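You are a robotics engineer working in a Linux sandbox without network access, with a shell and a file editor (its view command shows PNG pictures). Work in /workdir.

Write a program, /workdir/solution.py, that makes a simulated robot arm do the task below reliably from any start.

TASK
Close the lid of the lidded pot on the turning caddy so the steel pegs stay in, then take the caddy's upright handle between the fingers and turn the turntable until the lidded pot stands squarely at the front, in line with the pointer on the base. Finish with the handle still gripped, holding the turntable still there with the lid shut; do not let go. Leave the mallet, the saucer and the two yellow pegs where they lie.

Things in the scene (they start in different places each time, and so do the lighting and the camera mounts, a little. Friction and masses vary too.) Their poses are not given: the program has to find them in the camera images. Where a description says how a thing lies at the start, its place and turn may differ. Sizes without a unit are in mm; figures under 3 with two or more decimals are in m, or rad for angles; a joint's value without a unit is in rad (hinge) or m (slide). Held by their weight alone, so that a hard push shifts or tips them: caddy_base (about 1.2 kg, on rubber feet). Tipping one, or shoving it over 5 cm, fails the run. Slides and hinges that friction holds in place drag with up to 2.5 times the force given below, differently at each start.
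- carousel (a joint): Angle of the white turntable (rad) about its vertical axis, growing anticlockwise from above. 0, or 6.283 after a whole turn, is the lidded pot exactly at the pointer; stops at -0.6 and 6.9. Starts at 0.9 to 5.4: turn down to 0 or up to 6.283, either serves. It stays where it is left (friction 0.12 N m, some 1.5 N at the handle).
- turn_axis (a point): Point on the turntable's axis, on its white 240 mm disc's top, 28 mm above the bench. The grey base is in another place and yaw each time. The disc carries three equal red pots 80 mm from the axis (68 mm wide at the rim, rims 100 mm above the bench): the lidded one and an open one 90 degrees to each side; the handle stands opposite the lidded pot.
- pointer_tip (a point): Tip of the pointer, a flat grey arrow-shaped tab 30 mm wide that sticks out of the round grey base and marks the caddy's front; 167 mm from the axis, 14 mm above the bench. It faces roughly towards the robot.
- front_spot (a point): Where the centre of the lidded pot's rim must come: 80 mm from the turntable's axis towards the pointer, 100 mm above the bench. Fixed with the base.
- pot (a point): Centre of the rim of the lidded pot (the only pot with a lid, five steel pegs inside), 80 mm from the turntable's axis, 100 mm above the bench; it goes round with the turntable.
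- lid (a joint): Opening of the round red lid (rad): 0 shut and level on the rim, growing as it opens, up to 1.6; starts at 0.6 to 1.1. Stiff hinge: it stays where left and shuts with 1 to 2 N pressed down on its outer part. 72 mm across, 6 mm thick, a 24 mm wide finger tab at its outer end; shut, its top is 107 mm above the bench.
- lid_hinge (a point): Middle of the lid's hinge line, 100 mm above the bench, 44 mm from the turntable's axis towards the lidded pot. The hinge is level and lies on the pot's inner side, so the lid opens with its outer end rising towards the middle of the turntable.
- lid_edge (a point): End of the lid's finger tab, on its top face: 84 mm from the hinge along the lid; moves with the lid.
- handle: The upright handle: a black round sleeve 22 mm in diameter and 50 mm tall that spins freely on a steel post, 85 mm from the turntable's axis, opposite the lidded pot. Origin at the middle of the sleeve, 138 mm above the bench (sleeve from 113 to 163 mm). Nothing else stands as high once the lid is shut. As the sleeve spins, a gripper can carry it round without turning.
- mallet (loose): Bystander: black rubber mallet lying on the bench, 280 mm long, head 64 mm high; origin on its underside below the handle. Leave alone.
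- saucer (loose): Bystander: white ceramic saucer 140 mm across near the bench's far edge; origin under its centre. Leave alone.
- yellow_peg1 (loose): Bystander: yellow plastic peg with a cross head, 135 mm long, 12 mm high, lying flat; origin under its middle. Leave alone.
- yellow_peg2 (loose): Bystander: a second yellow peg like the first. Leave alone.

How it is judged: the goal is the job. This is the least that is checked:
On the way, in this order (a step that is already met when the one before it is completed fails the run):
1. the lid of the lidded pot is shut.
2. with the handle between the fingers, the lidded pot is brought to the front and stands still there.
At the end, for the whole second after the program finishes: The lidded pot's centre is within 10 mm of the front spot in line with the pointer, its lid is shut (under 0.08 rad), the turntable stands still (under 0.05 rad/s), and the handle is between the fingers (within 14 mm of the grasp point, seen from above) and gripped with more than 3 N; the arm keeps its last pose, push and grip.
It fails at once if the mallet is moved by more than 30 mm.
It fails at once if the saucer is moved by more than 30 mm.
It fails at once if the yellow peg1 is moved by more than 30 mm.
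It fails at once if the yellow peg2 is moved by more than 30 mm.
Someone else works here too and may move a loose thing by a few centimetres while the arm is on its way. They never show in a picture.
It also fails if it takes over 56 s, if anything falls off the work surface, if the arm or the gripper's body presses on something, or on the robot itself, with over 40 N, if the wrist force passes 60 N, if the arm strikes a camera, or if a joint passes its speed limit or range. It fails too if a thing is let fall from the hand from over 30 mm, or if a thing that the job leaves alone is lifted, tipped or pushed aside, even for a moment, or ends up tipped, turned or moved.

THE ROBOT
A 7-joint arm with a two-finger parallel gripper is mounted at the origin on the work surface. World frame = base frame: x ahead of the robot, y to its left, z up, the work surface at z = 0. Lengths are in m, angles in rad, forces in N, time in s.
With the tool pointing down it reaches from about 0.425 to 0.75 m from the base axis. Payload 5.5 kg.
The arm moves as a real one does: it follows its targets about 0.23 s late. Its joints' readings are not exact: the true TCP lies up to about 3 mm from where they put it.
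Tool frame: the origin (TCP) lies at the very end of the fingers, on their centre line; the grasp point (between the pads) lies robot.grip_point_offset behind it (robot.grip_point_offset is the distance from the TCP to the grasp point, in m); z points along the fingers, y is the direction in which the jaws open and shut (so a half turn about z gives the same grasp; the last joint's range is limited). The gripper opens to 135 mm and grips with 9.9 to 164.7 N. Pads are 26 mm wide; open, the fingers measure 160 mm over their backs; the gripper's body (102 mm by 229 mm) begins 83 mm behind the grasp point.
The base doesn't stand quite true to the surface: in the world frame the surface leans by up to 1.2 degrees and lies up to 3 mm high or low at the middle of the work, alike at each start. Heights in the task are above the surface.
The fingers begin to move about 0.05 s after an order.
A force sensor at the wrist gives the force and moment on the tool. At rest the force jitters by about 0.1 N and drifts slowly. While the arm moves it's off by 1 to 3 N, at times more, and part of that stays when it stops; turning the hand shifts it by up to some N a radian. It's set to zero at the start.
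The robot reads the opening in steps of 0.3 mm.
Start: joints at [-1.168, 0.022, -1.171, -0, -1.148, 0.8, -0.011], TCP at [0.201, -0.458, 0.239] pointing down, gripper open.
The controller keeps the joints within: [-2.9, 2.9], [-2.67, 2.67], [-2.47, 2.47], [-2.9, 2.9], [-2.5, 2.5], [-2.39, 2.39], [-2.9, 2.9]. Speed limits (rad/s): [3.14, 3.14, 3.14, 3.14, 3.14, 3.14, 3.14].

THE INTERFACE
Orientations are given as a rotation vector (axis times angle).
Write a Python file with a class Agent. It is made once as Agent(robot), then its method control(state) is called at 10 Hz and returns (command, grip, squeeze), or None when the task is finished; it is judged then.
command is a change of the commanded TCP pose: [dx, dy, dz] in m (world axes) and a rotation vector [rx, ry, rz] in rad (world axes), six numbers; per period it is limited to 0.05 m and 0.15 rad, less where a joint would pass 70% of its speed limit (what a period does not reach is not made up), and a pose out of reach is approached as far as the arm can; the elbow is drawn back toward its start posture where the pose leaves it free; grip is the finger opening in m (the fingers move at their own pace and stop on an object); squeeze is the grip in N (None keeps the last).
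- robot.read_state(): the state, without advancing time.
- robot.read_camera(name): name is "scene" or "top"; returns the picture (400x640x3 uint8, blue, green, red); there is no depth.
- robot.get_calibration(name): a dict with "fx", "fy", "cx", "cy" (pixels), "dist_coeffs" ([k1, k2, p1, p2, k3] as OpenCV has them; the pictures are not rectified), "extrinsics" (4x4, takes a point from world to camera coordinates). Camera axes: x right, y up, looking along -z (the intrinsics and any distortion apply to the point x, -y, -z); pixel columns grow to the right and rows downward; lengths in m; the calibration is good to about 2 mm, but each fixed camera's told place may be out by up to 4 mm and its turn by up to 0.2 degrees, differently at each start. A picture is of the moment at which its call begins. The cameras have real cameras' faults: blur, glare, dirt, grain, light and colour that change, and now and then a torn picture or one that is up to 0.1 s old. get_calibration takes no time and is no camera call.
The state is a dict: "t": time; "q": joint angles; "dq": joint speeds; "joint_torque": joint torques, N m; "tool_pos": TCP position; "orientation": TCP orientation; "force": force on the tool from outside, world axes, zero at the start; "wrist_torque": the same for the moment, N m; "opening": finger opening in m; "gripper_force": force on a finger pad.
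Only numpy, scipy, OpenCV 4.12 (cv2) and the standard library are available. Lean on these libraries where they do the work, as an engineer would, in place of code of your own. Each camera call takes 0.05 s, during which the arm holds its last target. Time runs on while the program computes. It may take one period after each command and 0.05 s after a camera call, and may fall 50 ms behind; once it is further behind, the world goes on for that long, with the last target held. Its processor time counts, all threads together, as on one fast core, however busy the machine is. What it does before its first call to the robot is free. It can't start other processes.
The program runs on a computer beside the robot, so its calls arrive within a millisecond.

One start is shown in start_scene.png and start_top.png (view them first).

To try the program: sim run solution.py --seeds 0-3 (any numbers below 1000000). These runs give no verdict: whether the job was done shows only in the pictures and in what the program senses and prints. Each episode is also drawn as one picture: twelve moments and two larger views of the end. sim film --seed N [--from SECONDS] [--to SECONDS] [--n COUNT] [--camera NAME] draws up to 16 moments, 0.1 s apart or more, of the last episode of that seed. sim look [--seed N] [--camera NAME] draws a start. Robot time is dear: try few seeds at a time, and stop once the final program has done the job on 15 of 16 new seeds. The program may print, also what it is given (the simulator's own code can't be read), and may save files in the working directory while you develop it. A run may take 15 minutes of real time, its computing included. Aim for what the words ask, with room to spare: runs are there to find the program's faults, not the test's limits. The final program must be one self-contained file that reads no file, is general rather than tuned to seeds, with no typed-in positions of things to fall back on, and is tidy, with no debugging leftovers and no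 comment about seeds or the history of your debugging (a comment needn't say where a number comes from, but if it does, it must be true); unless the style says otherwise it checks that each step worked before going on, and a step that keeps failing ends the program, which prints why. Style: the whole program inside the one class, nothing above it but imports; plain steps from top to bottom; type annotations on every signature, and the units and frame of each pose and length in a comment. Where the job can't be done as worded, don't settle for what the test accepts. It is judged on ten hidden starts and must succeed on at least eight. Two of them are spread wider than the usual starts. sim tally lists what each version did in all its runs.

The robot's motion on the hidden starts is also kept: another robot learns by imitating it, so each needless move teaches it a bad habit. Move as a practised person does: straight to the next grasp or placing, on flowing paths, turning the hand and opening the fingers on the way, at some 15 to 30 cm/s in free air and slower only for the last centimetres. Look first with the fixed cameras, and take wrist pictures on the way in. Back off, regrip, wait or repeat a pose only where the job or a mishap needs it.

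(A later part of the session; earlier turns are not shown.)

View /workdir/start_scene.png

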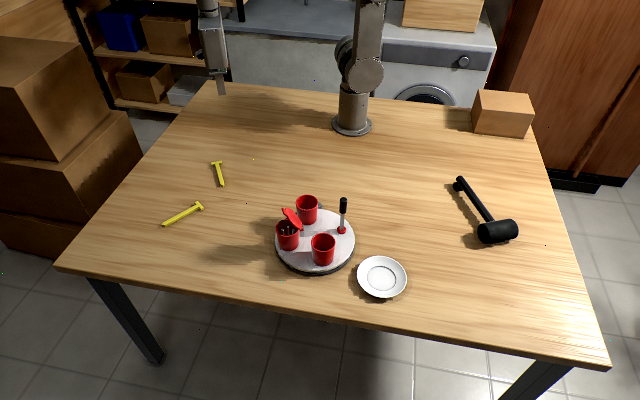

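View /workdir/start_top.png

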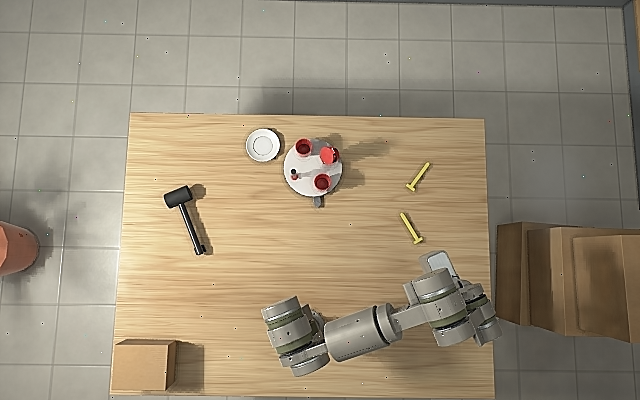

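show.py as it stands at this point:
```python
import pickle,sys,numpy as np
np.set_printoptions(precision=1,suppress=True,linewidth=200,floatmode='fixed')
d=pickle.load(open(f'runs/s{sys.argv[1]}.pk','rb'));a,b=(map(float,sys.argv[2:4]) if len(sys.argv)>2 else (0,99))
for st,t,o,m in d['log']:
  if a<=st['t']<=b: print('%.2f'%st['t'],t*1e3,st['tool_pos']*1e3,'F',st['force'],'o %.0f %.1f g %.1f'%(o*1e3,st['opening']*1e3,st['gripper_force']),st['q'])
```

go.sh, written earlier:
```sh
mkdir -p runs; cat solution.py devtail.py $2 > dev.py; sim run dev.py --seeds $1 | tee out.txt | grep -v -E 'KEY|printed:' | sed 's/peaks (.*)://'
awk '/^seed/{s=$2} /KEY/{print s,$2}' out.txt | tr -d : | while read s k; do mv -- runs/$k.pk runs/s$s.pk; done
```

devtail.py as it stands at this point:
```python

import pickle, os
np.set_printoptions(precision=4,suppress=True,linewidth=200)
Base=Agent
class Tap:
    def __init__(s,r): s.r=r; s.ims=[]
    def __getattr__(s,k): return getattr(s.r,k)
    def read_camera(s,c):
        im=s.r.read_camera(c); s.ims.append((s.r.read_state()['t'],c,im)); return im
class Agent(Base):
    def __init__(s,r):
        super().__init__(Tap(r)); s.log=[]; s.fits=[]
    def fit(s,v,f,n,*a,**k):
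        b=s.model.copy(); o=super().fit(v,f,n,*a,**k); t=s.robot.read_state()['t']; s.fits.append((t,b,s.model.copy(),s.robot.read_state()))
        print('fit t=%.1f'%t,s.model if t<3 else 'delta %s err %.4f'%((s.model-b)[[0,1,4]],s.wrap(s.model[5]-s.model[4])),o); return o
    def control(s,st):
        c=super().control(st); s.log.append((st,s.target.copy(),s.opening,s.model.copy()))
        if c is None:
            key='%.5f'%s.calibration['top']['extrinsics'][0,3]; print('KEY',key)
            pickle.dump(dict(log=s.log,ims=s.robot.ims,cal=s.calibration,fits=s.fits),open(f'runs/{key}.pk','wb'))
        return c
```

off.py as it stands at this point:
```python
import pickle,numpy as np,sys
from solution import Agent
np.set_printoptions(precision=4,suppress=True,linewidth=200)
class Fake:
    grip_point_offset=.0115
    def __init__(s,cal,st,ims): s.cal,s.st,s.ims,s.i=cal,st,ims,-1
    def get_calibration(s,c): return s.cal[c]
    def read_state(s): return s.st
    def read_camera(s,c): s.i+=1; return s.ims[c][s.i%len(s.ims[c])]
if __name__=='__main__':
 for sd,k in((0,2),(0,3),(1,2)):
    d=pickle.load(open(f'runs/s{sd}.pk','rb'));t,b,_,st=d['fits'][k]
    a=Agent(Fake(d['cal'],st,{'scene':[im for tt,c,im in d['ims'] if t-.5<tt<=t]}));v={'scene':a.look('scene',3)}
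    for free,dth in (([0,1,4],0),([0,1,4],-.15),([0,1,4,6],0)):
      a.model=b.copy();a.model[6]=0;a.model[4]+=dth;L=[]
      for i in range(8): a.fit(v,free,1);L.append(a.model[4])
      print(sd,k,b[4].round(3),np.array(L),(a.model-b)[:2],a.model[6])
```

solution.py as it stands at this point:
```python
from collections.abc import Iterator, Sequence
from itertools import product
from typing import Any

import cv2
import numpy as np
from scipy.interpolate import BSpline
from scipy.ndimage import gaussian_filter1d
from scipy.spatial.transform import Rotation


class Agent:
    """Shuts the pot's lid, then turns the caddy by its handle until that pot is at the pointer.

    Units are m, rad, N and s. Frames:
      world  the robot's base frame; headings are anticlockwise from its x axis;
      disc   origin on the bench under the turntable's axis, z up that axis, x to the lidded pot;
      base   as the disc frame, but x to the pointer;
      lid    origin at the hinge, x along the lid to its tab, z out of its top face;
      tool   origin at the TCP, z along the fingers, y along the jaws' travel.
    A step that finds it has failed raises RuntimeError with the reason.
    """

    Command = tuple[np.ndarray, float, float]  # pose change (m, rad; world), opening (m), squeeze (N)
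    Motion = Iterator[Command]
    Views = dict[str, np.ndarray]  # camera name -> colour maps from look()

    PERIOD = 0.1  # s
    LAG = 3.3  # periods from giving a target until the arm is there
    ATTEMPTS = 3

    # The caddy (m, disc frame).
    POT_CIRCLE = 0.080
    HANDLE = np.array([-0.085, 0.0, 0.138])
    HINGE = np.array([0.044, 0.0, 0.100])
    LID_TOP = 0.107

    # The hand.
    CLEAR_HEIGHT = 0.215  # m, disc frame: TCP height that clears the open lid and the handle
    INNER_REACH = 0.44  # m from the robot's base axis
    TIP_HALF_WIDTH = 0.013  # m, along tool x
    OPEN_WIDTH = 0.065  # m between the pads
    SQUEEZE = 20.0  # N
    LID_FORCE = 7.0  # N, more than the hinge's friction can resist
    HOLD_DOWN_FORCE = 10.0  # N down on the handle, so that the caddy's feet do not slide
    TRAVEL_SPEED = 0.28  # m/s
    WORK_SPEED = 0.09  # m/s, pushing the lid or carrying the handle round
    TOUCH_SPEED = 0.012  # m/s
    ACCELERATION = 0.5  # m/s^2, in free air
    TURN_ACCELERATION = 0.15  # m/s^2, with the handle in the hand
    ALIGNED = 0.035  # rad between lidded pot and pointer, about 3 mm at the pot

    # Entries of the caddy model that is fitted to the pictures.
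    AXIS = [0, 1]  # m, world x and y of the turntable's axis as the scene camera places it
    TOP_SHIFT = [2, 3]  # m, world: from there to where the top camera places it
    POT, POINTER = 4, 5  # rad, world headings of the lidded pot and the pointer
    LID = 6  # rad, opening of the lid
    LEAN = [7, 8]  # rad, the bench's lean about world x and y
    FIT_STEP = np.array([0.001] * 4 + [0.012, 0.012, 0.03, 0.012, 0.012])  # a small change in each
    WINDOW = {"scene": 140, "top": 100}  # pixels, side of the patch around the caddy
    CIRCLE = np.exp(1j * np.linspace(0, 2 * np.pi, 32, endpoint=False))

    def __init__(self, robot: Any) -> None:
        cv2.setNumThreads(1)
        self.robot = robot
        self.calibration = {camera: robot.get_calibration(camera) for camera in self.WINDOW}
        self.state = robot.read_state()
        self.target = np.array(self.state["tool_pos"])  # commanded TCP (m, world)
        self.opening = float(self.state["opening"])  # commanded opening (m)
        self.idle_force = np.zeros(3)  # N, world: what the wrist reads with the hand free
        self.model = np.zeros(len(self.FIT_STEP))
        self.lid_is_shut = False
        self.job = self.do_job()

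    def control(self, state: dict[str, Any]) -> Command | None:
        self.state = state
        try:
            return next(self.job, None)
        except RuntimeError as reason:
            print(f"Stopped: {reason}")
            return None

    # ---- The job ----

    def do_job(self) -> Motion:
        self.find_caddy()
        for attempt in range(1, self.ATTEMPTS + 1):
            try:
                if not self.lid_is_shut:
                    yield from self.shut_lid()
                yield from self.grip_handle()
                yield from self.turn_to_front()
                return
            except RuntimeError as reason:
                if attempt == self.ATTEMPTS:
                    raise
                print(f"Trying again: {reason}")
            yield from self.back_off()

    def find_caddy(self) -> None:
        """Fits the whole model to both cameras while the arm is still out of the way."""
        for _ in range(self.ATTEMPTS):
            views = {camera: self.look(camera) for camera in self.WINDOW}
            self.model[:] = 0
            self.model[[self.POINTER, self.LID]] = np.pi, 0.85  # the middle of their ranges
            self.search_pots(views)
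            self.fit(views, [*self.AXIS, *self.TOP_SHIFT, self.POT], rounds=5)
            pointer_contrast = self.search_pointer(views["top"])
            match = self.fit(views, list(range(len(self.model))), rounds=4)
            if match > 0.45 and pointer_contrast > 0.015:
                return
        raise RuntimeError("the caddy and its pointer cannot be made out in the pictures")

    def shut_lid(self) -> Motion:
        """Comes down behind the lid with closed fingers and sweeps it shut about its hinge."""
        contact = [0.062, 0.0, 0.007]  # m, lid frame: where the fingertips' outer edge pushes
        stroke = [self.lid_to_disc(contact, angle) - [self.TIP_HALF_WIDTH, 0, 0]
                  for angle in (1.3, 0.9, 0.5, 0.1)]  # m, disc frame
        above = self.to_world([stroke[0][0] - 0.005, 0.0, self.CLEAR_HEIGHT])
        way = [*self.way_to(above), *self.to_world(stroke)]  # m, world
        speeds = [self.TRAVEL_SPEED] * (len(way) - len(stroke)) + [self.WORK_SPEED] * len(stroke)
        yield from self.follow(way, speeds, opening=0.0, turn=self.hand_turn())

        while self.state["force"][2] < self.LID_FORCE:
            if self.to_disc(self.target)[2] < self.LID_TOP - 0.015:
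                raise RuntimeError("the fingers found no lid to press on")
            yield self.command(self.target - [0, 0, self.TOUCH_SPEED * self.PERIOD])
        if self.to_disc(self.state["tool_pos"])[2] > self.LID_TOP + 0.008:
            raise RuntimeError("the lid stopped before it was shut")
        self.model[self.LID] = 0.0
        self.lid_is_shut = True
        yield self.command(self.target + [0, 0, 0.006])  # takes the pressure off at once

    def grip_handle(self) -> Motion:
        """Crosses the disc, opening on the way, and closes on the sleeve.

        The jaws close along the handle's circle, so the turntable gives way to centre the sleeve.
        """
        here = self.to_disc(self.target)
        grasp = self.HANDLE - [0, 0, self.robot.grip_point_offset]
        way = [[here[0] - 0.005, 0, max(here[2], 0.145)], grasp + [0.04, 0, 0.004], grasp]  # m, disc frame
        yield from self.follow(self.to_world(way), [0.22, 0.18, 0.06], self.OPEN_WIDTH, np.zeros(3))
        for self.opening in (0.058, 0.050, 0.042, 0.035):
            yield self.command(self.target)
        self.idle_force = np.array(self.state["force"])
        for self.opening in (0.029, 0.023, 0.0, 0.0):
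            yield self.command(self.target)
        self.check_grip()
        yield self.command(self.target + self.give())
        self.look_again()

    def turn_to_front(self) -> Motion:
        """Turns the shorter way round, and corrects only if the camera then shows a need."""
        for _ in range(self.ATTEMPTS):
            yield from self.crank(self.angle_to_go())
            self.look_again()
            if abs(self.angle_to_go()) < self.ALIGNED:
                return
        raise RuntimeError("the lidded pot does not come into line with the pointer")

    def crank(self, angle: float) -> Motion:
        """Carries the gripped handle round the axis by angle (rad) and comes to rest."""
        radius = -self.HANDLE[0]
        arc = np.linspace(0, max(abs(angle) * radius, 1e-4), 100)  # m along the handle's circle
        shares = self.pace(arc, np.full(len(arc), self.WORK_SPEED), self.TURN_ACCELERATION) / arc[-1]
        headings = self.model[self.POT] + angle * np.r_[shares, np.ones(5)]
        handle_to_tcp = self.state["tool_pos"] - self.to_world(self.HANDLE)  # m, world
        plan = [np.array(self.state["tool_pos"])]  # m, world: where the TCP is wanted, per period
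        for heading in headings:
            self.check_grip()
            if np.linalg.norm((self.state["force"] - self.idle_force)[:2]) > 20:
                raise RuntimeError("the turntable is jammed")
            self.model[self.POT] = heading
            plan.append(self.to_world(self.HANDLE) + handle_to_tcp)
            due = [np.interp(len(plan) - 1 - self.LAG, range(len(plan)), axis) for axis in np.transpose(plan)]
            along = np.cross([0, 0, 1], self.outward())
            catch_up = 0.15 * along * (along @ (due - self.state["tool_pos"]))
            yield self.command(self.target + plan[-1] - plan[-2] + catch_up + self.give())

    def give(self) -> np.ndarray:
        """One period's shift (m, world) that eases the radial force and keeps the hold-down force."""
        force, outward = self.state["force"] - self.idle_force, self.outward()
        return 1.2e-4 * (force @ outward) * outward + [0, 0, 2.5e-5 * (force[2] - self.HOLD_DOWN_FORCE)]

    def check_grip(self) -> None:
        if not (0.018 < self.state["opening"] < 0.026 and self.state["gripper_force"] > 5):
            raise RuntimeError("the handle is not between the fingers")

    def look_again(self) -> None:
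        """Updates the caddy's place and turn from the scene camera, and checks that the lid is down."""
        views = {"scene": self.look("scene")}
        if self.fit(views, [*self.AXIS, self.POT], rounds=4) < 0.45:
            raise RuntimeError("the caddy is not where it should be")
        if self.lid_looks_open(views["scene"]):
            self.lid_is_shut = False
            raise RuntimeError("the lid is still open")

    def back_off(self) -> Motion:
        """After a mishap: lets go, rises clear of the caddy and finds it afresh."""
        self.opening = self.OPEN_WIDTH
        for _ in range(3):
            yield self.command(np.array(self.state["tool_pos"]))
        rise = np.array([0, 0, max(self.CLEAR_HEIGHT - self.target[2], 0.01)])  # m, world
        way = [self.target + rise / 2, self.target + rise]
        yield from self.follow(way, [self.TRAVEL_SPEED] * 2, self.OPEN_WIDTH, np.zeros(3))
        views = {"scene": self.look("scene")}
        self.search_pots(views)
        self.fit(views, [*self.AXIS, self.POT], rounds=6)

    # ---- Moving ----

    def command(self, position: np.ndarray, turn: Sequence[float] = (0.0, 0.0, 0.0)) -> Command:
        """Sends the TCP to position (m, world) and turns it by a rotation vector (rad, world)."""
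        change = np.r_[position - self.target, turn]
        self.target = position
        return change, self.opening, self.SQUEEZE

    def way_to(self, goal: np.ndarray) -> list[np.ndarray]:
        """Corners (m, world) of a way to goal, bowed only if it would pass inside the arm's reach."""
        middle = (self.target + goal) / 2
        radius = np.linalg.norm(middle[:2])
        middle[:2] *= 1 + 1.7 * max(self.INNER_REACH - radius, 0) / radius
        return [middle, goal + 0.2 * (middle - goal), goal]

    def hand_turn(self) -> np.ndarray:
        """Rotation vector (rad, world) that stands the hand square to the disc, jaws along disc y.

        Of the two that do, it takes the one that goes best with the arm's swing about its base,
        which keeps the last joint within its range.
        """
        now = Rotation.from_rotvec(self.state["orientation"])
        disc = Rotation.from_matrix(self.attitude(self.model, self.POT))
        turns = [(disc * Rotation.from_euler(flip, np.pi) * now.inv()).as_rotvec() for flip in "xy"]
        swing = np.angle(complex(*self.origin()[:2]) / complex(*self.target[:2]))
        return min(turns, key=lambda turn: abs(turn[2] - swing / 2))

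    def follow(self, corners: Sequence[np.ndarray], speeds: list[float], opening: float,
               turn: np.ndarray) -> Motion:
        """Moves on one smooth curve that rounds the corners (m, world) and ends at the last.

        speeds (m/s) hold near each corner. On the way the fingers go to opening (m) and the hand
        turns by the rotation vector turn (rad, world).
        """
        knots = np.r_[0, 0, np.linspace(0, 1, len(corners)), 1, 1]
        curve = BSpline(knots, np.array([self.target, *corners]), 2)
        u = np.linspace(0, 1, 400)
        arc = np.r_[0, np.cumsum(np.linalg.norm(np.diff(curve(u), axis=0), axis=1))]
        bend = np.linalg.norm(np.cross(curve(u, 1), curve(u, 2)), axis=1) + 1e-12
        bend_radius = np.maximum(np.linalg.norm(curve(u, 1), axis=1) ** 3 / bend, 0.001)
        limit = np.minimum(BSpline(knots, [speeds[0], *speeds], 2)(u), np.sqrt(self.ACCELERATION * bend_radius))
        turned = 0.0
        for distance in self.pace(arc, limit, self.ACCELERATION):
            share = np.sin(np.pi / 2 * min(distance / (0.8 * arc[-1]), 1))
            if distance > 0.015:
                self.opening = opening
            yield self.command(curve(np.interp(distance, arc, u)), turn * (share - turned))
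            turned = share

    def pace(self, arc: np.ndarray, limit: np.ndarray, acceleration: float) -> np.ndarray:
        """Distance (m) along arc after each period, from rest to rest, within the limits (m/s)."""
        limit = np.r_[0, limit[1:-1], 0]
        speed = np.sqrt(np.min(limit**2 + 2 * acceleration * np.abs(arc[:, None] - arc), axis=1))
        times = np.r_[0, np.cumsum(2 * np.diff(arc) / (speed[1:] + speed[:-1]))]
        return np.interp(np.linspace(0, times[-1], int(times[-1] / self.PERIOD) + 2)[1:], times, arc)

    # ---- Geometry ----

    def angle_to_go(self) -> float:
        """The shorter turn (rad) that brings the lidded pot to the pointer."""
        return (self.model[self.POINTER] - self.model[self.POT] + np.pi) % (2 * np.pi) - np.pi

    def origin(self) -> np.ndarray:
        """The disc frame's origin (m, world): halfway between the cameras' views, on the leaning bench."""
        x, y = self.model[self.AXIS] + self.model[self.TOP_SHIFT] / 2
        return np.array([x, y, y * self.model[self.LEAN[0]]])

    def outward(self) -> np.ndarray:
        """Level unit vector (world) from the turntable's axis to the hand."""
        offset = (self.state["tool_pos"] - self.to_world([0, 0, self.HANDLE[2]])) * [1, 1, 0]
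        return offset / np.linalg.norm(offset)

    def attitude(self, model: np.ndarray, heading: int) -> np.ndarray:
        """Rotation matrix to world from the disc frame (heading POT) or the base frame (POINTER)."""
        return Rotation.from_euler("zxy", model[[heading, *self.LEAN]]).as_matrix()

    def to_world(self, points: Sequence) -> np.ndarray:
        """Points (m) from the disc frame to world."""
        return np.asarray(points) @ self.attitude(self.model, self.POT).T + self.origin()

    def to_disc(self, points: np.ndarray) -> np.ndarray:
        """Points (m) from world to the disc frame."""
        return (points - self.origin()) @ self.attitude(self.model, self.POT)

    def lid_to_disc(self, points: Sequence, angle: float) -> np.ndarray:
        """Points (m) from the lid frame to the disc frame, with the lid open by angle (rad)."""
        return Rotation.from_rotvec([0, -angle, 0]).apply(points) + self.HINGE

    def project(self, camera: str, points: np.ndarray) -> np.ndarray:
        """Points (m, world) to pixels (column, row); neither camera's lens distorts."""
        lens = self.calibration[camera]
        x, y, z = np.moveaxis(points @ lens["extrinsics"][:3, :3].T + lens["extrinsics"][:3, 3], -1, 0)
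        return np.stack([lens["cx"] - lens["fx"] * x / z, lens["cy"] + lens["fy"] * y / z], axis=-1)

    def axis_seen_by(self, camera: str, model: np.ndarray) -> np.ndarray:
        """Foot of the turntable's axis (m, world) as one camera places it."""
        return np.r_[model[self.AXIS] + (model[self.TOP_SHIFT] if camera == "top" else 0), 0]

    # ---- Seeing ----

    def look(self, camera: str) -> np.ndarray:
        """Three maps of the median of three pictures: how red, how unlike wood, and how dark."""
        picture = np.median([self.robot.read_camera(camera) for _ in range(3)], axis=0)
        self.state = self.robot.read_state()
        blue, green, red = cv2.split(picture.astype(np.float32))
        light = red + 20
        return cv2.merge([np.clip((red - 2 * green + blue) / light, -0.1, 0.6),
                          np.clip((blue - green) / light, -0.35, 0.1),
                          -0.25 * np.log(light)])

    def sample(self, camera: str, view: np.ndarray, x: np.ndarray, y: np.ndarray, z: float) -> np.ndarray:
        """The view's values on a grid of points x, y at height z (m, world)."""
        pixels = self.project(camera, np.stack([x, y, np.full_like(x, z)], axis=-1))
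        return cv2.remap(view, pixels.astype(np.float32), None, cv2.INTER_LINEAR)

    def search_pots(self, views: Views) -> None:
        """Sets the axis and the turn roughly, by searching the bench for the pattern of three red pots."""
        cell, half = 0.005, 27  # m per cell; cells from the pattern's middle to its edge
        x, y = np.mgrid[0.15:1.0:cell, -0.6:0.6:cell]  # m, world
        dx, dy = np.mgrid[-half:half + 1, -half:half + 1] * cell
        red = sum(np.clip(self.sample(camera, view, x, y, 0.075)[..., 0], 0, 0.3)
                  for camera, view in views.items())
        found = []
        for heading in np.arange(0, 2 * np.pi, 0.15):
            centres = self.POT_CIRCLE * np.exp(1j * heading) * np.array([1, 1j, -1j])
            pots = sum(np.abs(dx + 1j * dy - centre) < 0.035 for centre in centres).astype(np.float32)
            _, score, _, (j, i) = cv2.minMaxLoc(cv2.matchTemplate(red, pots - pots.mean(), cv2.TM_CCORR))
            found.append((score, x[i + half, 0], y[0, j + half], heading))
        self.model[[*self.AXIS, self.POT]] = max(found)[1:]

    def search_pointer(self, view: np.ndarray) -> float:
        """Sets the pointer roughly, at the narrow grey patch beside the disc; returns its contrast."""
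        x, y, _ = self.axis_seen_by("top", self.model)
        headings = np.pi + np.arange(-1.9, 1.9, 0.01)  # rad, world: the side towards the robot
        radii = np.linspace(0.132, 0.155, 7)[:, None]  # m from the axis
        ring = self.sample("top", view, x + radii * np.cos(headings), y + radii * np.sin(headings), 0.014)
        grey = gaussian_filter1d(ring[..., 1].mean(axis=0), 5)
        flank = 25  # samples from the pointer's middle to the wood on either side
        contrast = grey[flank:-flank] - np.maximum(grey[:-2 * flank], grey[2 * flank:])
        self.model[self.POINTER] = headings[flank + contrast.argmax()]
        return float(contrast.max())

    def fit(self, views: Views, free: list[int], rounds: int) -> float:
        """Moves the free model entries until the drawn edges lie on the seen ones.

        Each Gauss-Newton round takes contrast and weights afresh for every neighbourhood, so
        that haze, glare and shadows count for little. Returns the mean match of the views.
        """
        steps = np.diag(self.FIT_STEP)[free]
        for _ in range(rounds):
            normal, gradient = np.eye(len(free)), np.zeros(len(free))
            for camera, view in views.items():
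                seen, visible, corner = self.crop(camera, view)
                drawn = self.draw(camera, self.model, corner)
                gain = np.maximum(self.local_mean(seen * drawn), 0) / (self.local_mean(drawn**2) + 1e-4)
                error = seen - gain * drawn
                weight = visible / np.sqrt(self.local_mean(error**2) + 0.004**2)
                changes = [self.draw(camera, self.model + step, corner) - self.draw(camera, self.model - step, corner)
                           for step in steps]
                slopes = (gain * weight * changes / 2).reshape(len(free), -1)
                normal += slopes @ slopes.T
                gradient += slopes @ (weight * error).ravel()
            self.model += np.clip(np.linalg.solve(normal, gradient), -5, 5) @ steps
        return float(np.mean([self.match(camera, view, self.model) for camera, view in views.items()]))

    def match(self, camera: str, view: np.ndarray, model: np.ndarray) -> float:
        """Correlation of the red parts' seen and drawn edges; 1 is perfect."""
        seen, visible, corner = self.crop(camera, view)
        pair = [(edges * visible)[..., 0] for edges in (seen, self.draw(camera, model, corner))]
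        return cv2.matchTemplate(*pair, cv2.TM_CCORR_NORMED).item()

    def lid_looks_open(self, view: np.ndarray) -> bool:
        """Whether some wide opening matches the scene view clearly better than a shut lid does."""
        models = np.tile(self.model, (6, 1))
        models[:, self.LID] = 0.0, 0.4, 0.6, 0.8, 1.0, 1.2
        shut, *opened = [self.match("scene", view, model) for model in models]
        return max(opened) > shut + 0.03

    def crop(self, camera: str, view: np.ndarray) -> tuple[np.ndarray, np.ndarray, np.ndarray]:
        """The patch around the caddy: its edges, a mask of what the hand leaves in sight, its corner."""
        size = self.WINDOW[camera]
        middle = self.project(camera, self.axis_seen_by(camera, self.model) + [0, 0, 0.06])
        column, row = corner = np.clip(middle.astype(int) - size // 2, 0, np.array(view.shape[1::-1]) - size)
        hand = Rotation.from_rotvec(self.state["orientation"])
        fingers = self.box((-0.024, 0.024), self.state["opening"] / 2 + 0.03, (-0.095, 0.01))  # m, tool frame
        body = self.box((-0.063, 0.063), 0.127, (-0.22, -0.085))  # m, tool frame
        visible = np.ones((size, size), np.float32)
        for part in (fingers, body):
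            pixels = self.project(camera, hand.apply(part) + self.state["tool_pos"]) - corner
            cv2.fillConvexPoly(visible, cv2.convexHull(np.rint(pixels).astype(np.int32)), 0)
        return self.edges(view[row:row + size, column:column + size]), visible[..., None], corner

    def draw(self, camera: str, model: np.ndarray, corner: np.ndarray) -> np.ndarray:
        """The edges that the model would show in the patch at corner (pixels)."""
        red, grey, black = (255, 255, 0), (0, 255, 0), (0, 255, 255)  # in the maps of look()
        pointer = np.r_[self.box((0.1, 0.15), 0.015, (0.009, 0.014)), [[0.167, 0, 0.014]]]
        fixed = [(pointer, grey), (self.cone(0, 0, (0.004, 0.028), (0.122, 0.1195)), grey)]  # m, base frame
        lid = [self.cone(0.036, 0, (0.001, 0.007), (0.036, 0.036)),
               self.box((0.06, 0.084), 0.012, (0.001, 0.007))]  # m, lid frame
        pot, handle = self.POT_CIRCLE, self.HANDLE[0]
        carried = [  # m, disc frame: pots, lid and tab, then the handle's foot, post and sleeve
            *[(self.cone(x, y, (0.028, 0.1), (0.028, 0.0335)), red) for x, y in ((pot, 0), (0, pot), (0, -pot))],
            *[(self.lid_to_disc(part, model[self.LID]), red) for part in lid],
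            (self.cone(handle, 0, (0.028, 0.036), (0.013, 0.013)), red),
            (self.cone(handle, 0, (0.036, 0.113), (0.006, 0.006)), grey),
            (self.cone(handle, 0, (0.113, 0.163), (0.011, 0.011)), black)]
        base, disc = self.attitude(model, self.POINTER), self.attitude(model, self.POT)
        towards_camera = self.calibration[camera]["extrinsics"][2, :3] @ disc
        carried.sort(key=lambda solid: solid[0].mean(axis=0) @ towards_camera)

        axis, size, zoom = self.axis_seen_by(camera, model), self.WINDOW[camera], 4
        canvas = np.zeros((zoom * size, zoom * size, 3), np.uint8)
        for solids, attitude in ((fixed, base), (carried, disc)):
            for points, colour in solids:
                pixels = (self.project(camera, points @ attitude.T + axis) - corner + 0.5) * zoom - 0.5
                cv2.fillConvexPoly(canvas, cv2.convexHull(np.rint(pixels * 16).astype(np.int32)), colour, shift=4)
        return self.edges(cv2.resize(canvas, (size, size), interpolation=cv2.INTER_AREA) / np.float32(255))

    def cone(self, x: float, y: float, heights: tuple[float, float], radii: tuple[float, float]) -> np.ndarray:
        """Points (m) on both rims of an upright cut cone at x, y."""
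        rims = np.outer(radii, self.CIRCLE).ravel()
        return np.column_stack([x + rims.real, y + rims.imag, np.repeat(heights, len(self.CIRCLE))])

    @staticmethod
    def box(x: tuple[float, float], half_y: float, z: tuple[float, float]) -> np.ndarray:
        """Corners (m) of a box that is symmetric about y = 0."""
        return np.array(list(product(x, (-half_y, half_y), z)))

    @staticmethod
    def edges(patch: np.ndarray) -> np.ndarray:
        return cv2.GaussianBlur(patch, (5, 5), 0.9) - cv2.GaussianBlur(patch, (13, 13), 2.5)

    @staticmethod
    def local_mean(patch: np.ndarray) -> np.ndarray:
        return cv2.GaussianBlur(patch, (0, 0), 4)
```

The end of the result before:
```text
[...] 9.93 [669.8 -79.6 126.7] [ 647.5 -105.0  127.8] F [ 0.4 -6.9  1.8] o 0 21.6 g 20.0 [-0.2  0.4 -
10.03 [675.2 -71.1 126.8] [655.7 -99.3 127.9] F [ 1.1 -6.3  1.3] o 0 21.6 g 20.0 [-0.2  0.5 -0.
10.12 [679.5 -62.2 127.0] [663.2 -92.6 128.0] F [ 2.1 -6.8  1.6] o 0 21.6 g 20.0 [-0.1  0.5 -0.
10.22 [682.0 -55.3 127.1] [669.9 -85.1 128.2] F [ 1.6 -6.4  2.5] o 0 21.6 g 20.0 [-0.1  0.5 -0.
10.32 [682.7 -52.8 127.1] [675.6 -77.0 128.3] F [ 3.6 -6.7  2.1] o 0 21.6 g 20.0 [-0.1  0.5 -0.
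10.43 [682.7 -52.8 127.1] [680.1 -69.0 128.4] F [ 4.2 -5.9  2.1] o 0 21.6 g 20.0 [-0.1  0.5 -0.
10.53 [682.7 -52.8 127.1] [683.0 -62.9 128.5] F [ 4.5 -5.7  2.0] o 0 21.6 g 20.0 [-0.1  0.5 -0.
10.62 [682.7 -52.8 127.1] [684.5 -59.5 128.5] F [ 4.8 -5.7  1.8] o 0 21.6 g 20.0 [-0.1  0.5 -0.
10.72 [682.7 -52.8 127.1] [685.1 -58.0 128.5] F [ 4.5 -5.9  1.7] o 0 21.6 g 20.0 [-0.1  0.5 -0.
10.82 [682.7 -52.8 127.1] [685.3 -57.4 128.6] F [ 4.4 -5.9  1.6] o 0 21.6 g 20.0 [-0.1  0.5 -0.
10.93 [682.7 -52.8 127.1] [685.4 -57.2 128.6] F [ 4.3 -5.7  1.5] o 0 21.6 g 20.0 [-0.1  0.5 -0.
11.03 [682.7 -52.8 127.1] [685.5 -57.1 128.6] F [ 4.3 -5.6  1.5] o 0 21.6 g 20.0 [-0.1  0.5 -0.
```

```bash
cd /workdir; sed -i 's/def fit(s,v,f,n,\*a/def fit(s,v,f,*a/; s/super().fit(v,f,n,\*a/super().fit(v,f,*a/' devtail.py; rm runs/*; bash go.sh 0-1; python3 show.py 1 5 99 | cut -c1-88;python3 show.py 0 7 99 | cut -c1-88
```

```text
seed 0: stopped at 7.92 s: the program stopped with an error, or used up its computing time (7.92 s, 0.38 s of it while the program computed)
   {'wrist_N': 16.93, 'joint_speed': 0.37}
    Traceback (most recent call last):
      File "/workdir/dev.py", line 461, in control
        c=super().control(st); s.log.append((st,s.target.copy(),s.opening,s.model.copy()))
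      File "/workdir/dev.py", line 78, in control
        return next(self.job, None)
      File "/workdir/dev.py", line 91, in do_job
        yield from self.grip_handle()
      File "/workdir/dev.py", line 150, in grip_handle
        self.look_again()
        ~~~~~~~~~~~~~~~^^
      File "/workdir/dev.py", line 192, in look_again
        if self.fit(views, [*self.AXIS, self.POT], rounds=4) < 0.45:
           ~~~~~~~~^^^^^^^^^^^^^^^^^^^^^^^^^^^^^^^^^^^^^^^^^
      File "/workdir/dev.py", line 459, in fit
        print('fit t=%.1f'%t,s.model if t<3 else 'delta %s err %.4f'%((s.model-b)[[0,1,4]],s.wrap(s.model[5]-s.model[4])),o); return o
                                                                                           ^^^^^^
    AttributeError: 'Agent' object has no attribute 'wrap'
    fit t=0.5 [ 0.5924 -0.0294  0.0147  0.0029  1.1382  3.1416  0.85    0.      0.    ] 0.7163582742214203
    fit t=0.6 [ 0.5919 -0.0282  0.0137  0.0024  1.1311  2.8748  0.9474  0.0181  0.0062] 0.7389205098152161
seed 1: stopped at 8.63 s: the program stopped with an error, or used up its computing time (8.63 s, 0.38 s of it while the program computed)
   {'wrist_N': 26.69, 'joint_speed': 0.2}
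    Traceback (most recent call last):
      File "/workdir/dev.py", line 461, in control
        c=super().control(st); s.log.append((st,s.target.copy(),s.opening,s.model.copy()))
      File "/workdir/dev.py", line 78, in control
        return next(self.job, None)
      File "/workdir/dev.py", line 91, in do_job
        yield from self.grip_handle()
      File "/workdir/dev.py", line 150, in grip_handle
        self.look_again()
        ~~~~~~~~~~~~~~~^^
      File "/workdir/dev.py", line 192, in look_again
        if self.fit(views, [*self.AXIS, self.POT], rounds=4) < 0.45:
           ~~~~~~~~^^^^^^^^^^^^^^^^^^^^^^^^^^^^^^^^^^^^^^^^^
      File "/workdir/dev.py", line 459, in fit
        print('fit t=%.1f'%t,s.model if t<3 else 'delta %s err %.4f'%((s.model-b)[[0,1,4]],s.wrap(s.model[5]-s.model[4])),o); return o
                                                                                           ^^^^^^
    AttributeError: 'Agent' object has no attribute 'wrap'
    fit t=0.5 [ 0.5789  0.227  -0.0024  0.0088  5.677   3.1416  0.85    0.      0.    ] 0.8581213653087616
    fit t=0.6 [ 0.5791  0.2276 -0.0025  0.009   5.6698  3.3734  0.8009  0.0114 -0.0034] 0.8806232511997223
seed 0 drawn, picture: /workdir/pics/film_22_0.png
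seed 1 drawn, picture: /workdir/pics/film_22_1.png
2 run
Traceback (most recent call last):
  File "/workdir/show.py", line 3, in <module>
    d=pickle.load(open(f'runs/s{sys.argv[1]}.pk','rb'));a,b=(map(float,sys.argv[2:4]) if len(sys.argv)>2 else (0,99))
                  ~~~~^^^^^^^^^^^^^^^^^^^^^^^^^^^^^^^^
FileNotFoundError: [Errno 2] No such file or directory: 'runs/s1.pk'
Traceback (most recent call last):
  File "/workdir/show.py", line 3, in <module>
    d=pickle.load(open(f'runs/s{sys.argv[1]}.pk','rb'));a,b=(map(float,sys.argv[2:4]) if len(sys.argv)>2 else (0,99))
                  ~~~~^^^^^^^^^^^^^^^^^^^^^^^^^^^^^^^^
FileNotFoundError: [Errno 2] No such file or directory: 'runs/s0.pk'
```

```bash
cd /workdir; sed -i 's/s.wrap(s.model\[5\]-s.model\[4\])/s.angle_to_go()/' devtail.py
sed -i 's/(1.3, 0.9, 0.5, 0.1)\]/(1.3, 0.9, 0.5, 0.13)]/; s/+ \[self.WORK_SPEED\] \* len(stroke)/+ [self.WORK_SPEED] * 3 + [2 * self.TOUCH_SPEED]/' solution.py
bash go.sh 1; python3 show.py 1 5 99 | cut -c1-88
```

```text
seed 1: ran (13.65 s, 0.45 s of it while the program computed)
   {'wrist_N': 21.96, 'joint_speed': 0.2}
    fit t=0.5 [ 0.5789  0.227  -0.0024  0.0088  5.677   3.1416  0.85    0.      0.    ] 0.8581213653087616
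    fit t=0.6 [ 0.5791  0.2276 -0.0025  0.009   5.6698  3.3734  0.8009  0.0114 -0.0034] 0.8806232511997223
    fit t=8.8 delta [-0.0002  0.0001 -0.0309] err -2.2656 0.9540978670120239
    fit t=12.3 delta [-0.0005  0.0003 -0.0011] err 0.0011 0.9471960663795471
seed 1 drawn, picture: /workdir/pics/film_23_1.png
1 run
5.03 [651.7 178.5 119.1] [644.8 182.1 132.6] F [-0.8  0.5  0.5] o 0 0.3 g 0.5 [ 0.3  0.5
5.12 [652.4 178.0 117.3] [648.4 180.6 128.8] F [-0.4  0.5  0.8] o 0 0.3 g 0.4 [ 0.3  0.5
5.22 [652.4 178.0 116.1] [651.4 179.6 126.0] F [-0.5  1.2  0.6] o 0 0.3 g 0.4 [ 0.3  0.5
5.33 [652.4 178.0 114.9] [653.6 179.0 124.0] F [-0.9  0.6  1.0] o 0 0.3 g 0.4 [ 0.3  0.5
5.42 [652.4 178.0 113.7] [654.3 178.5 121.4] F [1.0 0.5 0.7] o 0 0.3 g 0.5 [ 0.3  0.5 -0
5.53 [652.4 178.0 112.5] [654.2 178.1 119.0] F [1.8 0.6 1.5] o 0 0.3 g 0.5 [ 0.3  0.5 -0
5.62 [652.4 178.0 111.3] [653.5 177.9 116.8] F [1.2 0.3 1.2] o 0 0.3 g 0.5 [ 0.3  0.5 -0
5.72 [652.4 178.0 110.1] [652.9 178.2 115.1] F [1.3 0.4 1.1] o 0 0.3 g 0.5 [ 0.3  0.5 -0
5.83 [652.4 178.0 108.9] [652.7 178.2 113.6] F [1.5 0.3 1.2] o 0 0.3 g 0.5 [ 0.3  0.5 -0
5.92 [652.4 178.0 107.7] [652.5 178.1 112.2] F [1.3 0.6 0.9] o 0 0.3 g 0.5 [ 0.3  0.5 -0
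6.03 [652.4 178.0 106.5] [652.3 178.1 110.9] F [1.5 0.3 1.1] o 0 0.3 g 0.6 [ 0.3  0.5 -0
6.12 [652.4 178.0 112.5] [652.4 178.1 110.2] F [-1.1 -1.2 14.2] o 0 0.3 g 7.1 [ 0.3  0.5
6.22 [652.0 178.2 114.9] [652.4 178.1 110.0] F [-1.9 -1.9 20.8] o 0 0.3 g 10.4 [ 0.3  0.
6.33 [650.0 179.5 121.8] [652.4 178.1 110.0] F [-2.0 -2.0 20.8] o 0 0.3 g 10.4 [ 0.3  0.
6.42 [644.4 183.4 130.7] [652.4 178.1 110.0] F [-1.9 -1.9 20.9] o 65 0.3 g 10.4 [ 0.3  0
6.53 [634.7 190.1 137.3] [653.0 178.2 110.6] F [-0.0 -0.5 -0.0] o 65 4.8 g 0.0 [ 0.3  0.
6.62 [620.3 200.3 141.0] [651.1 178.2 113.3] F [ 1.8 -0.2 -1.6] o 65 22.2 g 0.0 [ 0.3  0
6.72 [603.6 212.0 141.2] [644.3 181.6 122.3] F [ 0.0 -1.3 -0.5] o 65 42.2 g 0.0 [ 0.3  0
6.83 [587.5 223.4 139.4] [636.6 189.8 134.9] F [1.7 0.5 0.7] o 65 60.2 g 0.0 [ 0.3  0.5 
6.92 [572.0 234.3 137.4] [620.3 199.2 140.3] F [-1.2  0.8  0.4] o 65 64.4 g 0.0 [ 0.3  0
7.03 [557.6 244.5 135.6] [605.4 210.4 141.5] F [0.3 0.5 0.5] o 65 65.0 g 0.0 [ 0.3  0.4 
7.12 [544.5 253.7 133.9] [590.0 221.5 141.0] F [-0.1  1.8  1.0] o 65 65.0 g 0.0 [ 0.3  0
7.22 [533.1 261.8 132.5] [574.8 232.3 139.7] F [ 0.0  0.1 -0.9] o 65 65.0 g 0.0 [ 0.4  0
7.33 [523.5 268.6 131.3] [560.4 242.4 138.2] F [-0.2 -0.0  0.2] o 65 65.0 g 0.0 [ 0.4  0
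7.42 [515.7 274.1 130.4] [547.4 251.8 136.4] F [0.2 0.7 0.1] o 65 65.0 g 0.0 [ 0.4  0.3 
7.53 [509.9 278.1 129.7] [536.0 260.2 134.5] F [-0.3  0.4 -0.4] o 65 65.0 g 0.0 [ 0.4  0
7.62 [507.9 279.5 129.5] [526.1 267.2 132.9] F [-0.5  0.7 -0.2] o 65 65.0 g 0.0 [ 0.5  0
7.72 [507.9 279.5 129.5] [518.0 272.9 131.7] F [0.2 0.6 0.2] o 58 65.0 g 0.0 [ 0.5  0.2 
7.83 [507.9 279.5 129.5] [512.5 276.8 130.9] F [-0.4  1.5  0.7] o 50 61.2 g 0.0 [ 0.5  0
7.92 [507.9 279.5 129.5] [509.6 278.9 130.4] F [0.1 0.5 0.2] o 42 54.4 g 0.0 [ 0.5  0.2 
8.03 [507.9 279.5 129.5] [508.3 279.7 130.2] F [0.1 1.4 0.1] o 35 46.7 g 0.0 [ 0.5  0.2 
8.12 [507.9 279.5 129.5] [508.2 279.2 130.1] F [0.8 0.5 0.1] o 29 39.0 g 0.0 [ 0.5  0.2 
8.22 [507.9 279.5 129.5] [508.2 279.1 130.0] F [0.4 0.5 0.1] o 23 32.2 g 0.0 [ 0.5  0.2 
8.32 [507.9 279.5 129.5] [507.8 279.0 129.9] F [-1.9 -2.7  2.0] o 0 26.1 g 1.6 [ 0.5  0.
8.43 [507.9 279.5 129.5] [507.6 279.0 130.0] F [ 2.2  2.0 -0.1] o 0 21.6 g 20.0 [ 0.5  0
8.53 [507.9 279.6 129.2] [507.6 279.0 129.9] F [1.4 2.2 0.4] o 0 21.6 g 20.0 [ 0.5  0.2 
8.62 [508.5 280.5 129.0] [507.6 279.0 129.9] F [1.6 1.9 0.5] o 0 21.6 g 20.0 [ 0.5  0.2 
8.94 [509.5 282.0 128.8] [507.7 279.0 129.9] F [-1.0 -0.4  1.1] o 0 21.6 g 20.0 [ 0.5  0
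9.04 [511.8 284.7 128.6] [507.7 279.1 129.9] F [-0.1 -1.5  0.4] o 0 21.6 g 20.0 [ 0.5  0
9.14 [515.6 288.2 128.4] [507.6 279.1 129.9] F [ 1.5 -3.5 -0.3] o 0 21.6 g 20.0 [ 0.5  0
9.24 [520.4 292.8 128.4] [508.4 280.0 129.8] F [-1.4 -2.9  6.5] o 0 21.6 g 20.0 [ 0.5  0
9.34 [525.7 298.2 128.4] [511.8 283.8 129.9] F [-8.3  3.4  9.2] o 0 21.6 g 20.0 [ 0.5  0
9.44 [532.3 303.4 128.5] [515.4 287.6 129.9] F [-7.2  2.6  9.3] o 0 21.6 g 20.0 [ 0.5  0
9.54 [539.6 307.5 128.5] [520.0 292.1 130.0] F [-4.7  1.1  8.0] o 0 21.6 g 20.0 [ 0.5  0
9.64 [547.6 310.3 128.5] [525.8 296.8 130.0] F [-1.8 -2.9  6.5] o 0 21.6 g 20.0 [ 0.5  0
9.74 [556.3 312.0 128.5] [532.4 301.1 130.1] F [ 0.1 -5.3  7.1] o 0 21.6 g 20.0 [ 0.5  0
9.84 [565.3 312.5 128.4] [539.3 305.0 130.1] F [ 1.1 -8.7  7.4] o 0 21.6 g 20.0 [ 0.5  0
9.94 [574.7 311.7 128.4] [546.6 308.2 130.2] F [  1.4 -11.9   7.2] o 0 21.6 g 20.0 [ 0.5
10.04 [584.0 309.9 128.4] [554.0 311.1 130.2] F [  1.0 -11.4   8.4] o 0 21.6 g 20.0 [ 0.
10.14 [593.1 307.9 128.4] [562.5 312.5 130.3] F [-1.7 -6.1  8.8] o 0 21.6 g 20.0 [ 0.5  
10.24 [601.7 305.7 128.3] [571.9 313.3 130.4] F [-2.8  0.5  7.6] o 0 21.6 g 20.0 [ 0.5  
10.34 [610.0 303.0 128.2] [581.4 313.0 130.5] F [-2.0  3.5  5.8] o 0 21.6 g 20.0 [ 0.5  
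10.44 [617.9 299.5 128.1] [590.6 311.8 130.5] F [-2.2  4.8  6.1] o 0 21.6 g 20.0 [ 0.5  
10.54 [625.4 295.0 127.9] [599.4 309.8 130.5] F [-2.1  3.9  5.2] o 0 21.6 g 20.0 [ 0.5  
10.64 [632.3 289.7 127.8] [607.7 306.9 130.5] F [-2.1  2.6  6.3] o 0 21.6 g 20.0 [ 0.5  
10.74 [638.5 283.5 127.7] [615.5 303.2 130.4] F [-2.6  2.2  7.5] o 0 21.6 g 20.0 [ 0.4  
10.84 [644.1 276.6 127.6] [622.9 298.7 130.4] F [-3.6  2.0  9.0] o 0 21.6 g 20.0 [ 0.4  
10.94 [648.8 269.1 127.5] [629.9 293.5 130.3] F [-3.1  2.0 10.0] o 0 21.6 g 20.0 [ 0.4  
11.04 [652.3 261.9 127.5] [636.3 287.5 130.3] F [-3.9  1.1 10.0] o 0 21.6 g 20.0 [ 0.4  
11.14 [654.7 255.8 127.4] [642.1 280.9 130.3] F [-3.0  2.1  9.0] o 0 21.6 g 20.0 [ 0.4  
11.24 [656.2 250.9 127.3] [647.0 273.9 130.2] F [-2.7  2.9  9.4] o 0 21.6 g 20.0 [ 0.4  
11.34 [657.1 247.3 127.2] [650.9 267.2 130.1] F [-2.5  3.2  9.2] o 0 21.6 g 20.0 [ 0.4  
11.44 [657.3 245.4 127.2] [653.7 261.1 130.1] F [-2.4  1.9  8.7] o 0 21.6 g 20.0 [ 0.4  
11.54 [657.2 243.9 127.1] [655.6 256.2 130.1] F [-3.6  2.0  7.4] o 0 21.6 g 20.0 [ 0.4  
11.64 [656.6 243.6 127.0] [656.9 252.5 130.0] F [-5.3  1.5  6.4] o 0 21.6 g 20.0 [ 0.4  
11.74 [655.8 243.2 126.9] [657.6 250.0 130.0] F [-7.6  1.1  6.0] o 0 21.6 g 20.0 [ 0.4  
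11.84 [654.5 242.8 126.8] [658.1 248.7 130.0] F [-10.2   0.7   6.0] o 0 21.6 g 20.0 [ 0.
11.94 [653.7 242.5 127.1] [658.2 248.0 129.7] F [-7.2  1.5 20.8] o 0 21.6 g 20.0 [ 0.3  
12.04 [654.2 242.6 127.3] [658.0 247.5 129.8] F [ 4.3  4.3 17.7] o 0 21.6 g 20.0 [ 0.3  
12.14 [654.2 242.6 127.3] [658.0 247.2 129.9] F [ 5.9  4.9 14.8] o 0 21.6 g 20.0 [ 0.3
```

```bash
cd /workdir; python3 - <<'E'
s=open('solution.py').read()
s=s.replace("np.r_[shares, np.ones(5)]","shares")
s=s.replace('''            yield self.command(self.target + plan[-1] - plan[-2] + catch_up + self.give())
''','''            stride = plan[-1] - plan[-2]
            fade = min((len(headings) + 1 - len(plan)) / 6, 1)  # corrections die away as the hand stops
            yield self.command(self.target + stride + fade * (catch_up + self.give()))
        yield from self.settle()

    def settle(self) -> Motion:
        """Holds the target until the hand has come to rest."""
        for period in range(25):
            before = np.array(self.state["tool_pos"])
            yield self.command(self.target)
            if period > self.LAG and np.linalg.norm(self.state["tool_pos"] - before) < 0.0002:
                return
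        raise RuntimeError("the hand does not come to rest")
''')
s=s.replace('''            self.look_again()
            if abs''','''            self.look_again()
            self.check_grip()
            if abs''')
open('solution.py','w').write(s)
s=open('devtail.py').read()
s=s.replace("c=super().control(st); s.log","""c=super().control(st) if s.end is None else None
        if c is None and s.end is None: s.end=len(s.log)
        if c is None and len(s.log)<s.end+14: c=s.command(s.target)
        s.log""").replace("s.log=[];","s.log=[]; s.end=None;").replace("fits=s.fits","fits=s.fits,end=s.end").replace("            key=","            [s.robot.read_camera(k) for k in ('scene',)*3+('top',)*3]\n            key=").replace("        print('fit","        0 and print('fit")
open('devtail.py','w').write(s)
E
cat > summ.py <<'E'
from off import *
np.set_printoptions(precision=1)
for sd in sys.argv[1:]:
    d=pickle.load(open(f'runs/s{sd}.pk','rb'));L=d['log'];e=d['end'];f=d['fits'];m0=f[1][2]
    if len(f)<4: print(sd,'INCOMPLETE');continue
    a=Agent(Fake(d['cal'],L[-1][0],{'scene':[im for t,c,im in d['ims'] if c=='scene'][-3:]}));a.model=f[-1][2].copy();v={'scene':a.look('scene')};q=a.fit(v,[0,1,4],5)
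    ms=np.tile(a.model,(6,1));ms[:,6]=0,.4,.6,.8,1,1.2;mm=[a.match('scene',v['scene'],m) for m in ms]
    P=np.array([l[0]['tool_pos'] for l in L]);T=np.array([l[0]['t'] for l in L]);F=np.array([l[0]['force'] for l in L]);k=T>f[2][0]+.7
    i=np.argmax(F[:,2]>7);b=Agent(a.robot);b.model=m0
    sp=np.linalg.norm(np.diff(P[e+1:],axis=0)[:,:2],axis=1)/np.diff(T[e+1:])
    print(sd,'T%.1f'%T[e+1],'xy',m0[:2]*1e3,'sh',m0[2:4]*1e3,'turn %.2f'%b.angle_to_go(),'fits',len(f),'gripshift %.1f'%((f[2][2]-f[2][1])[4]*85),'| err %.1fmm'%(a.angle_to_go()*80),'base',(a.model-m0)[:2]*1e3,'vpost %.1f'%(sp.max()*1e3),
      '| lidz %.1f F%.0f'%(b.to_disc(P[i])[2]*1e3,F[i:i+4,2].max()),'| Fz %.0f..%.0f Fxy %.0f'%(F[k,2].min(),F[k,2].max(),np.hypot(*F[k,:2].T).max()),'end',F[-1],'g %.0f o %.1f'%(L[-1][0]['gripper_force'],L[-1][0]['opening']*1e3),'q %.2f lid %.2f'%(q,max(mm[1:])-mm[0]))
E
bash go.sh 0,2,9,14,15 | grep -v drawn; python3 summ.py 0 2 9 14 15
```

```text
seed 0: ran (14.34 s, 0.44 s of it while the program computed)
   {'wrist_N': 21.65, 'joint_speed': 0.36}
seed 2: ran (15.46 s, 0.46 s of it while the program computed)
   {'wrist_N': 19.22, 'joint_speed': 0.2}; upsets: ['caddy_base was moved 19 mm at 3.8 s']
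seed 9: ran (17.82 s, 0.57 s of it while the program computed)
   {'wrist_N': 29.61, 'joint_speed': 0.39}; upsets: ['caddy_base was moved 22 mm at 3.5 s']
    Trying again: the handle is not between the fingers
seed 14: ran (15.33 s, 0.43 s of it while the program computed)
   {'wrist_N': 26.49, 'joint_speed': 0.29}
seed 15: ran (15.72 s, 0.42 s of it while the program computed)
   {'wrist_N': 23.94, 'joint_speed': 0.19}
5 run
0 T11.4 xy [591.9 -28.2] sh [13.7  2.4] turn 1.74 fits 4 gripshift -1.8 | err 0.8mm base [ 0.2 -1.2] vpost 0.2 | lidz 108.1 F21 | Fz 4..13 Fxy 9 end [-4.5 -2.8  4. ] g 20 o 21.6 q 0.76 lid -0.00
2 T12.6 xy [636.4  -9.5] sh [ 8.1 -3.4] turn 2.69 fits 4 gripshift -13.9 | err -4.9mm base [14.8 -9.8] vpost 7.4 | lidz 108.1 F19 | Fz -2..16 Fxy 12 end [-5.4 -1.4 -2.3] g 20 o 21.6 q 0.89 lid 0.00
9 T14.9 xy [ 665.9 -155.6] sh [ 7.  -3.1] turn 2.16 fits 5 gripshift 1.2 | err 1.5mm base [-20.1 -13.3] vpost 0.3 | lidz 108.0 F20 | Fz -1..26 Fxy 15 end [-12.6  -0.5  26.4] g 20 o 21.6 q 0.89 lid 0.00
14 T12.4 xy [676.2  26. ] sh [ 1.  -0.2] turn 2.50 fits 4 gripshift -1.8 | err -1.1mm base [ 0.7 -1.6] vpost 0.1 | lidz 108.3 F24 | Fz 8..26 Fxy 10 end [-1.1 -3.3 16.5] g 20 o 21.6 q 0.67 lid -0.11
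15 T12.8 xy [497.2 162.6] sh [-0.5  2.1] turn 2.82 fits 4 gripshift -2.0 | err -2.0mm base [-0.8 -1.6] vpost 0.3 | lidz 106.9 F23 | Fz -1..23 Fxy 12 end [-6.9  0.9  8.4] g 20 o 21.6 q 0.88 lid 0.00
```

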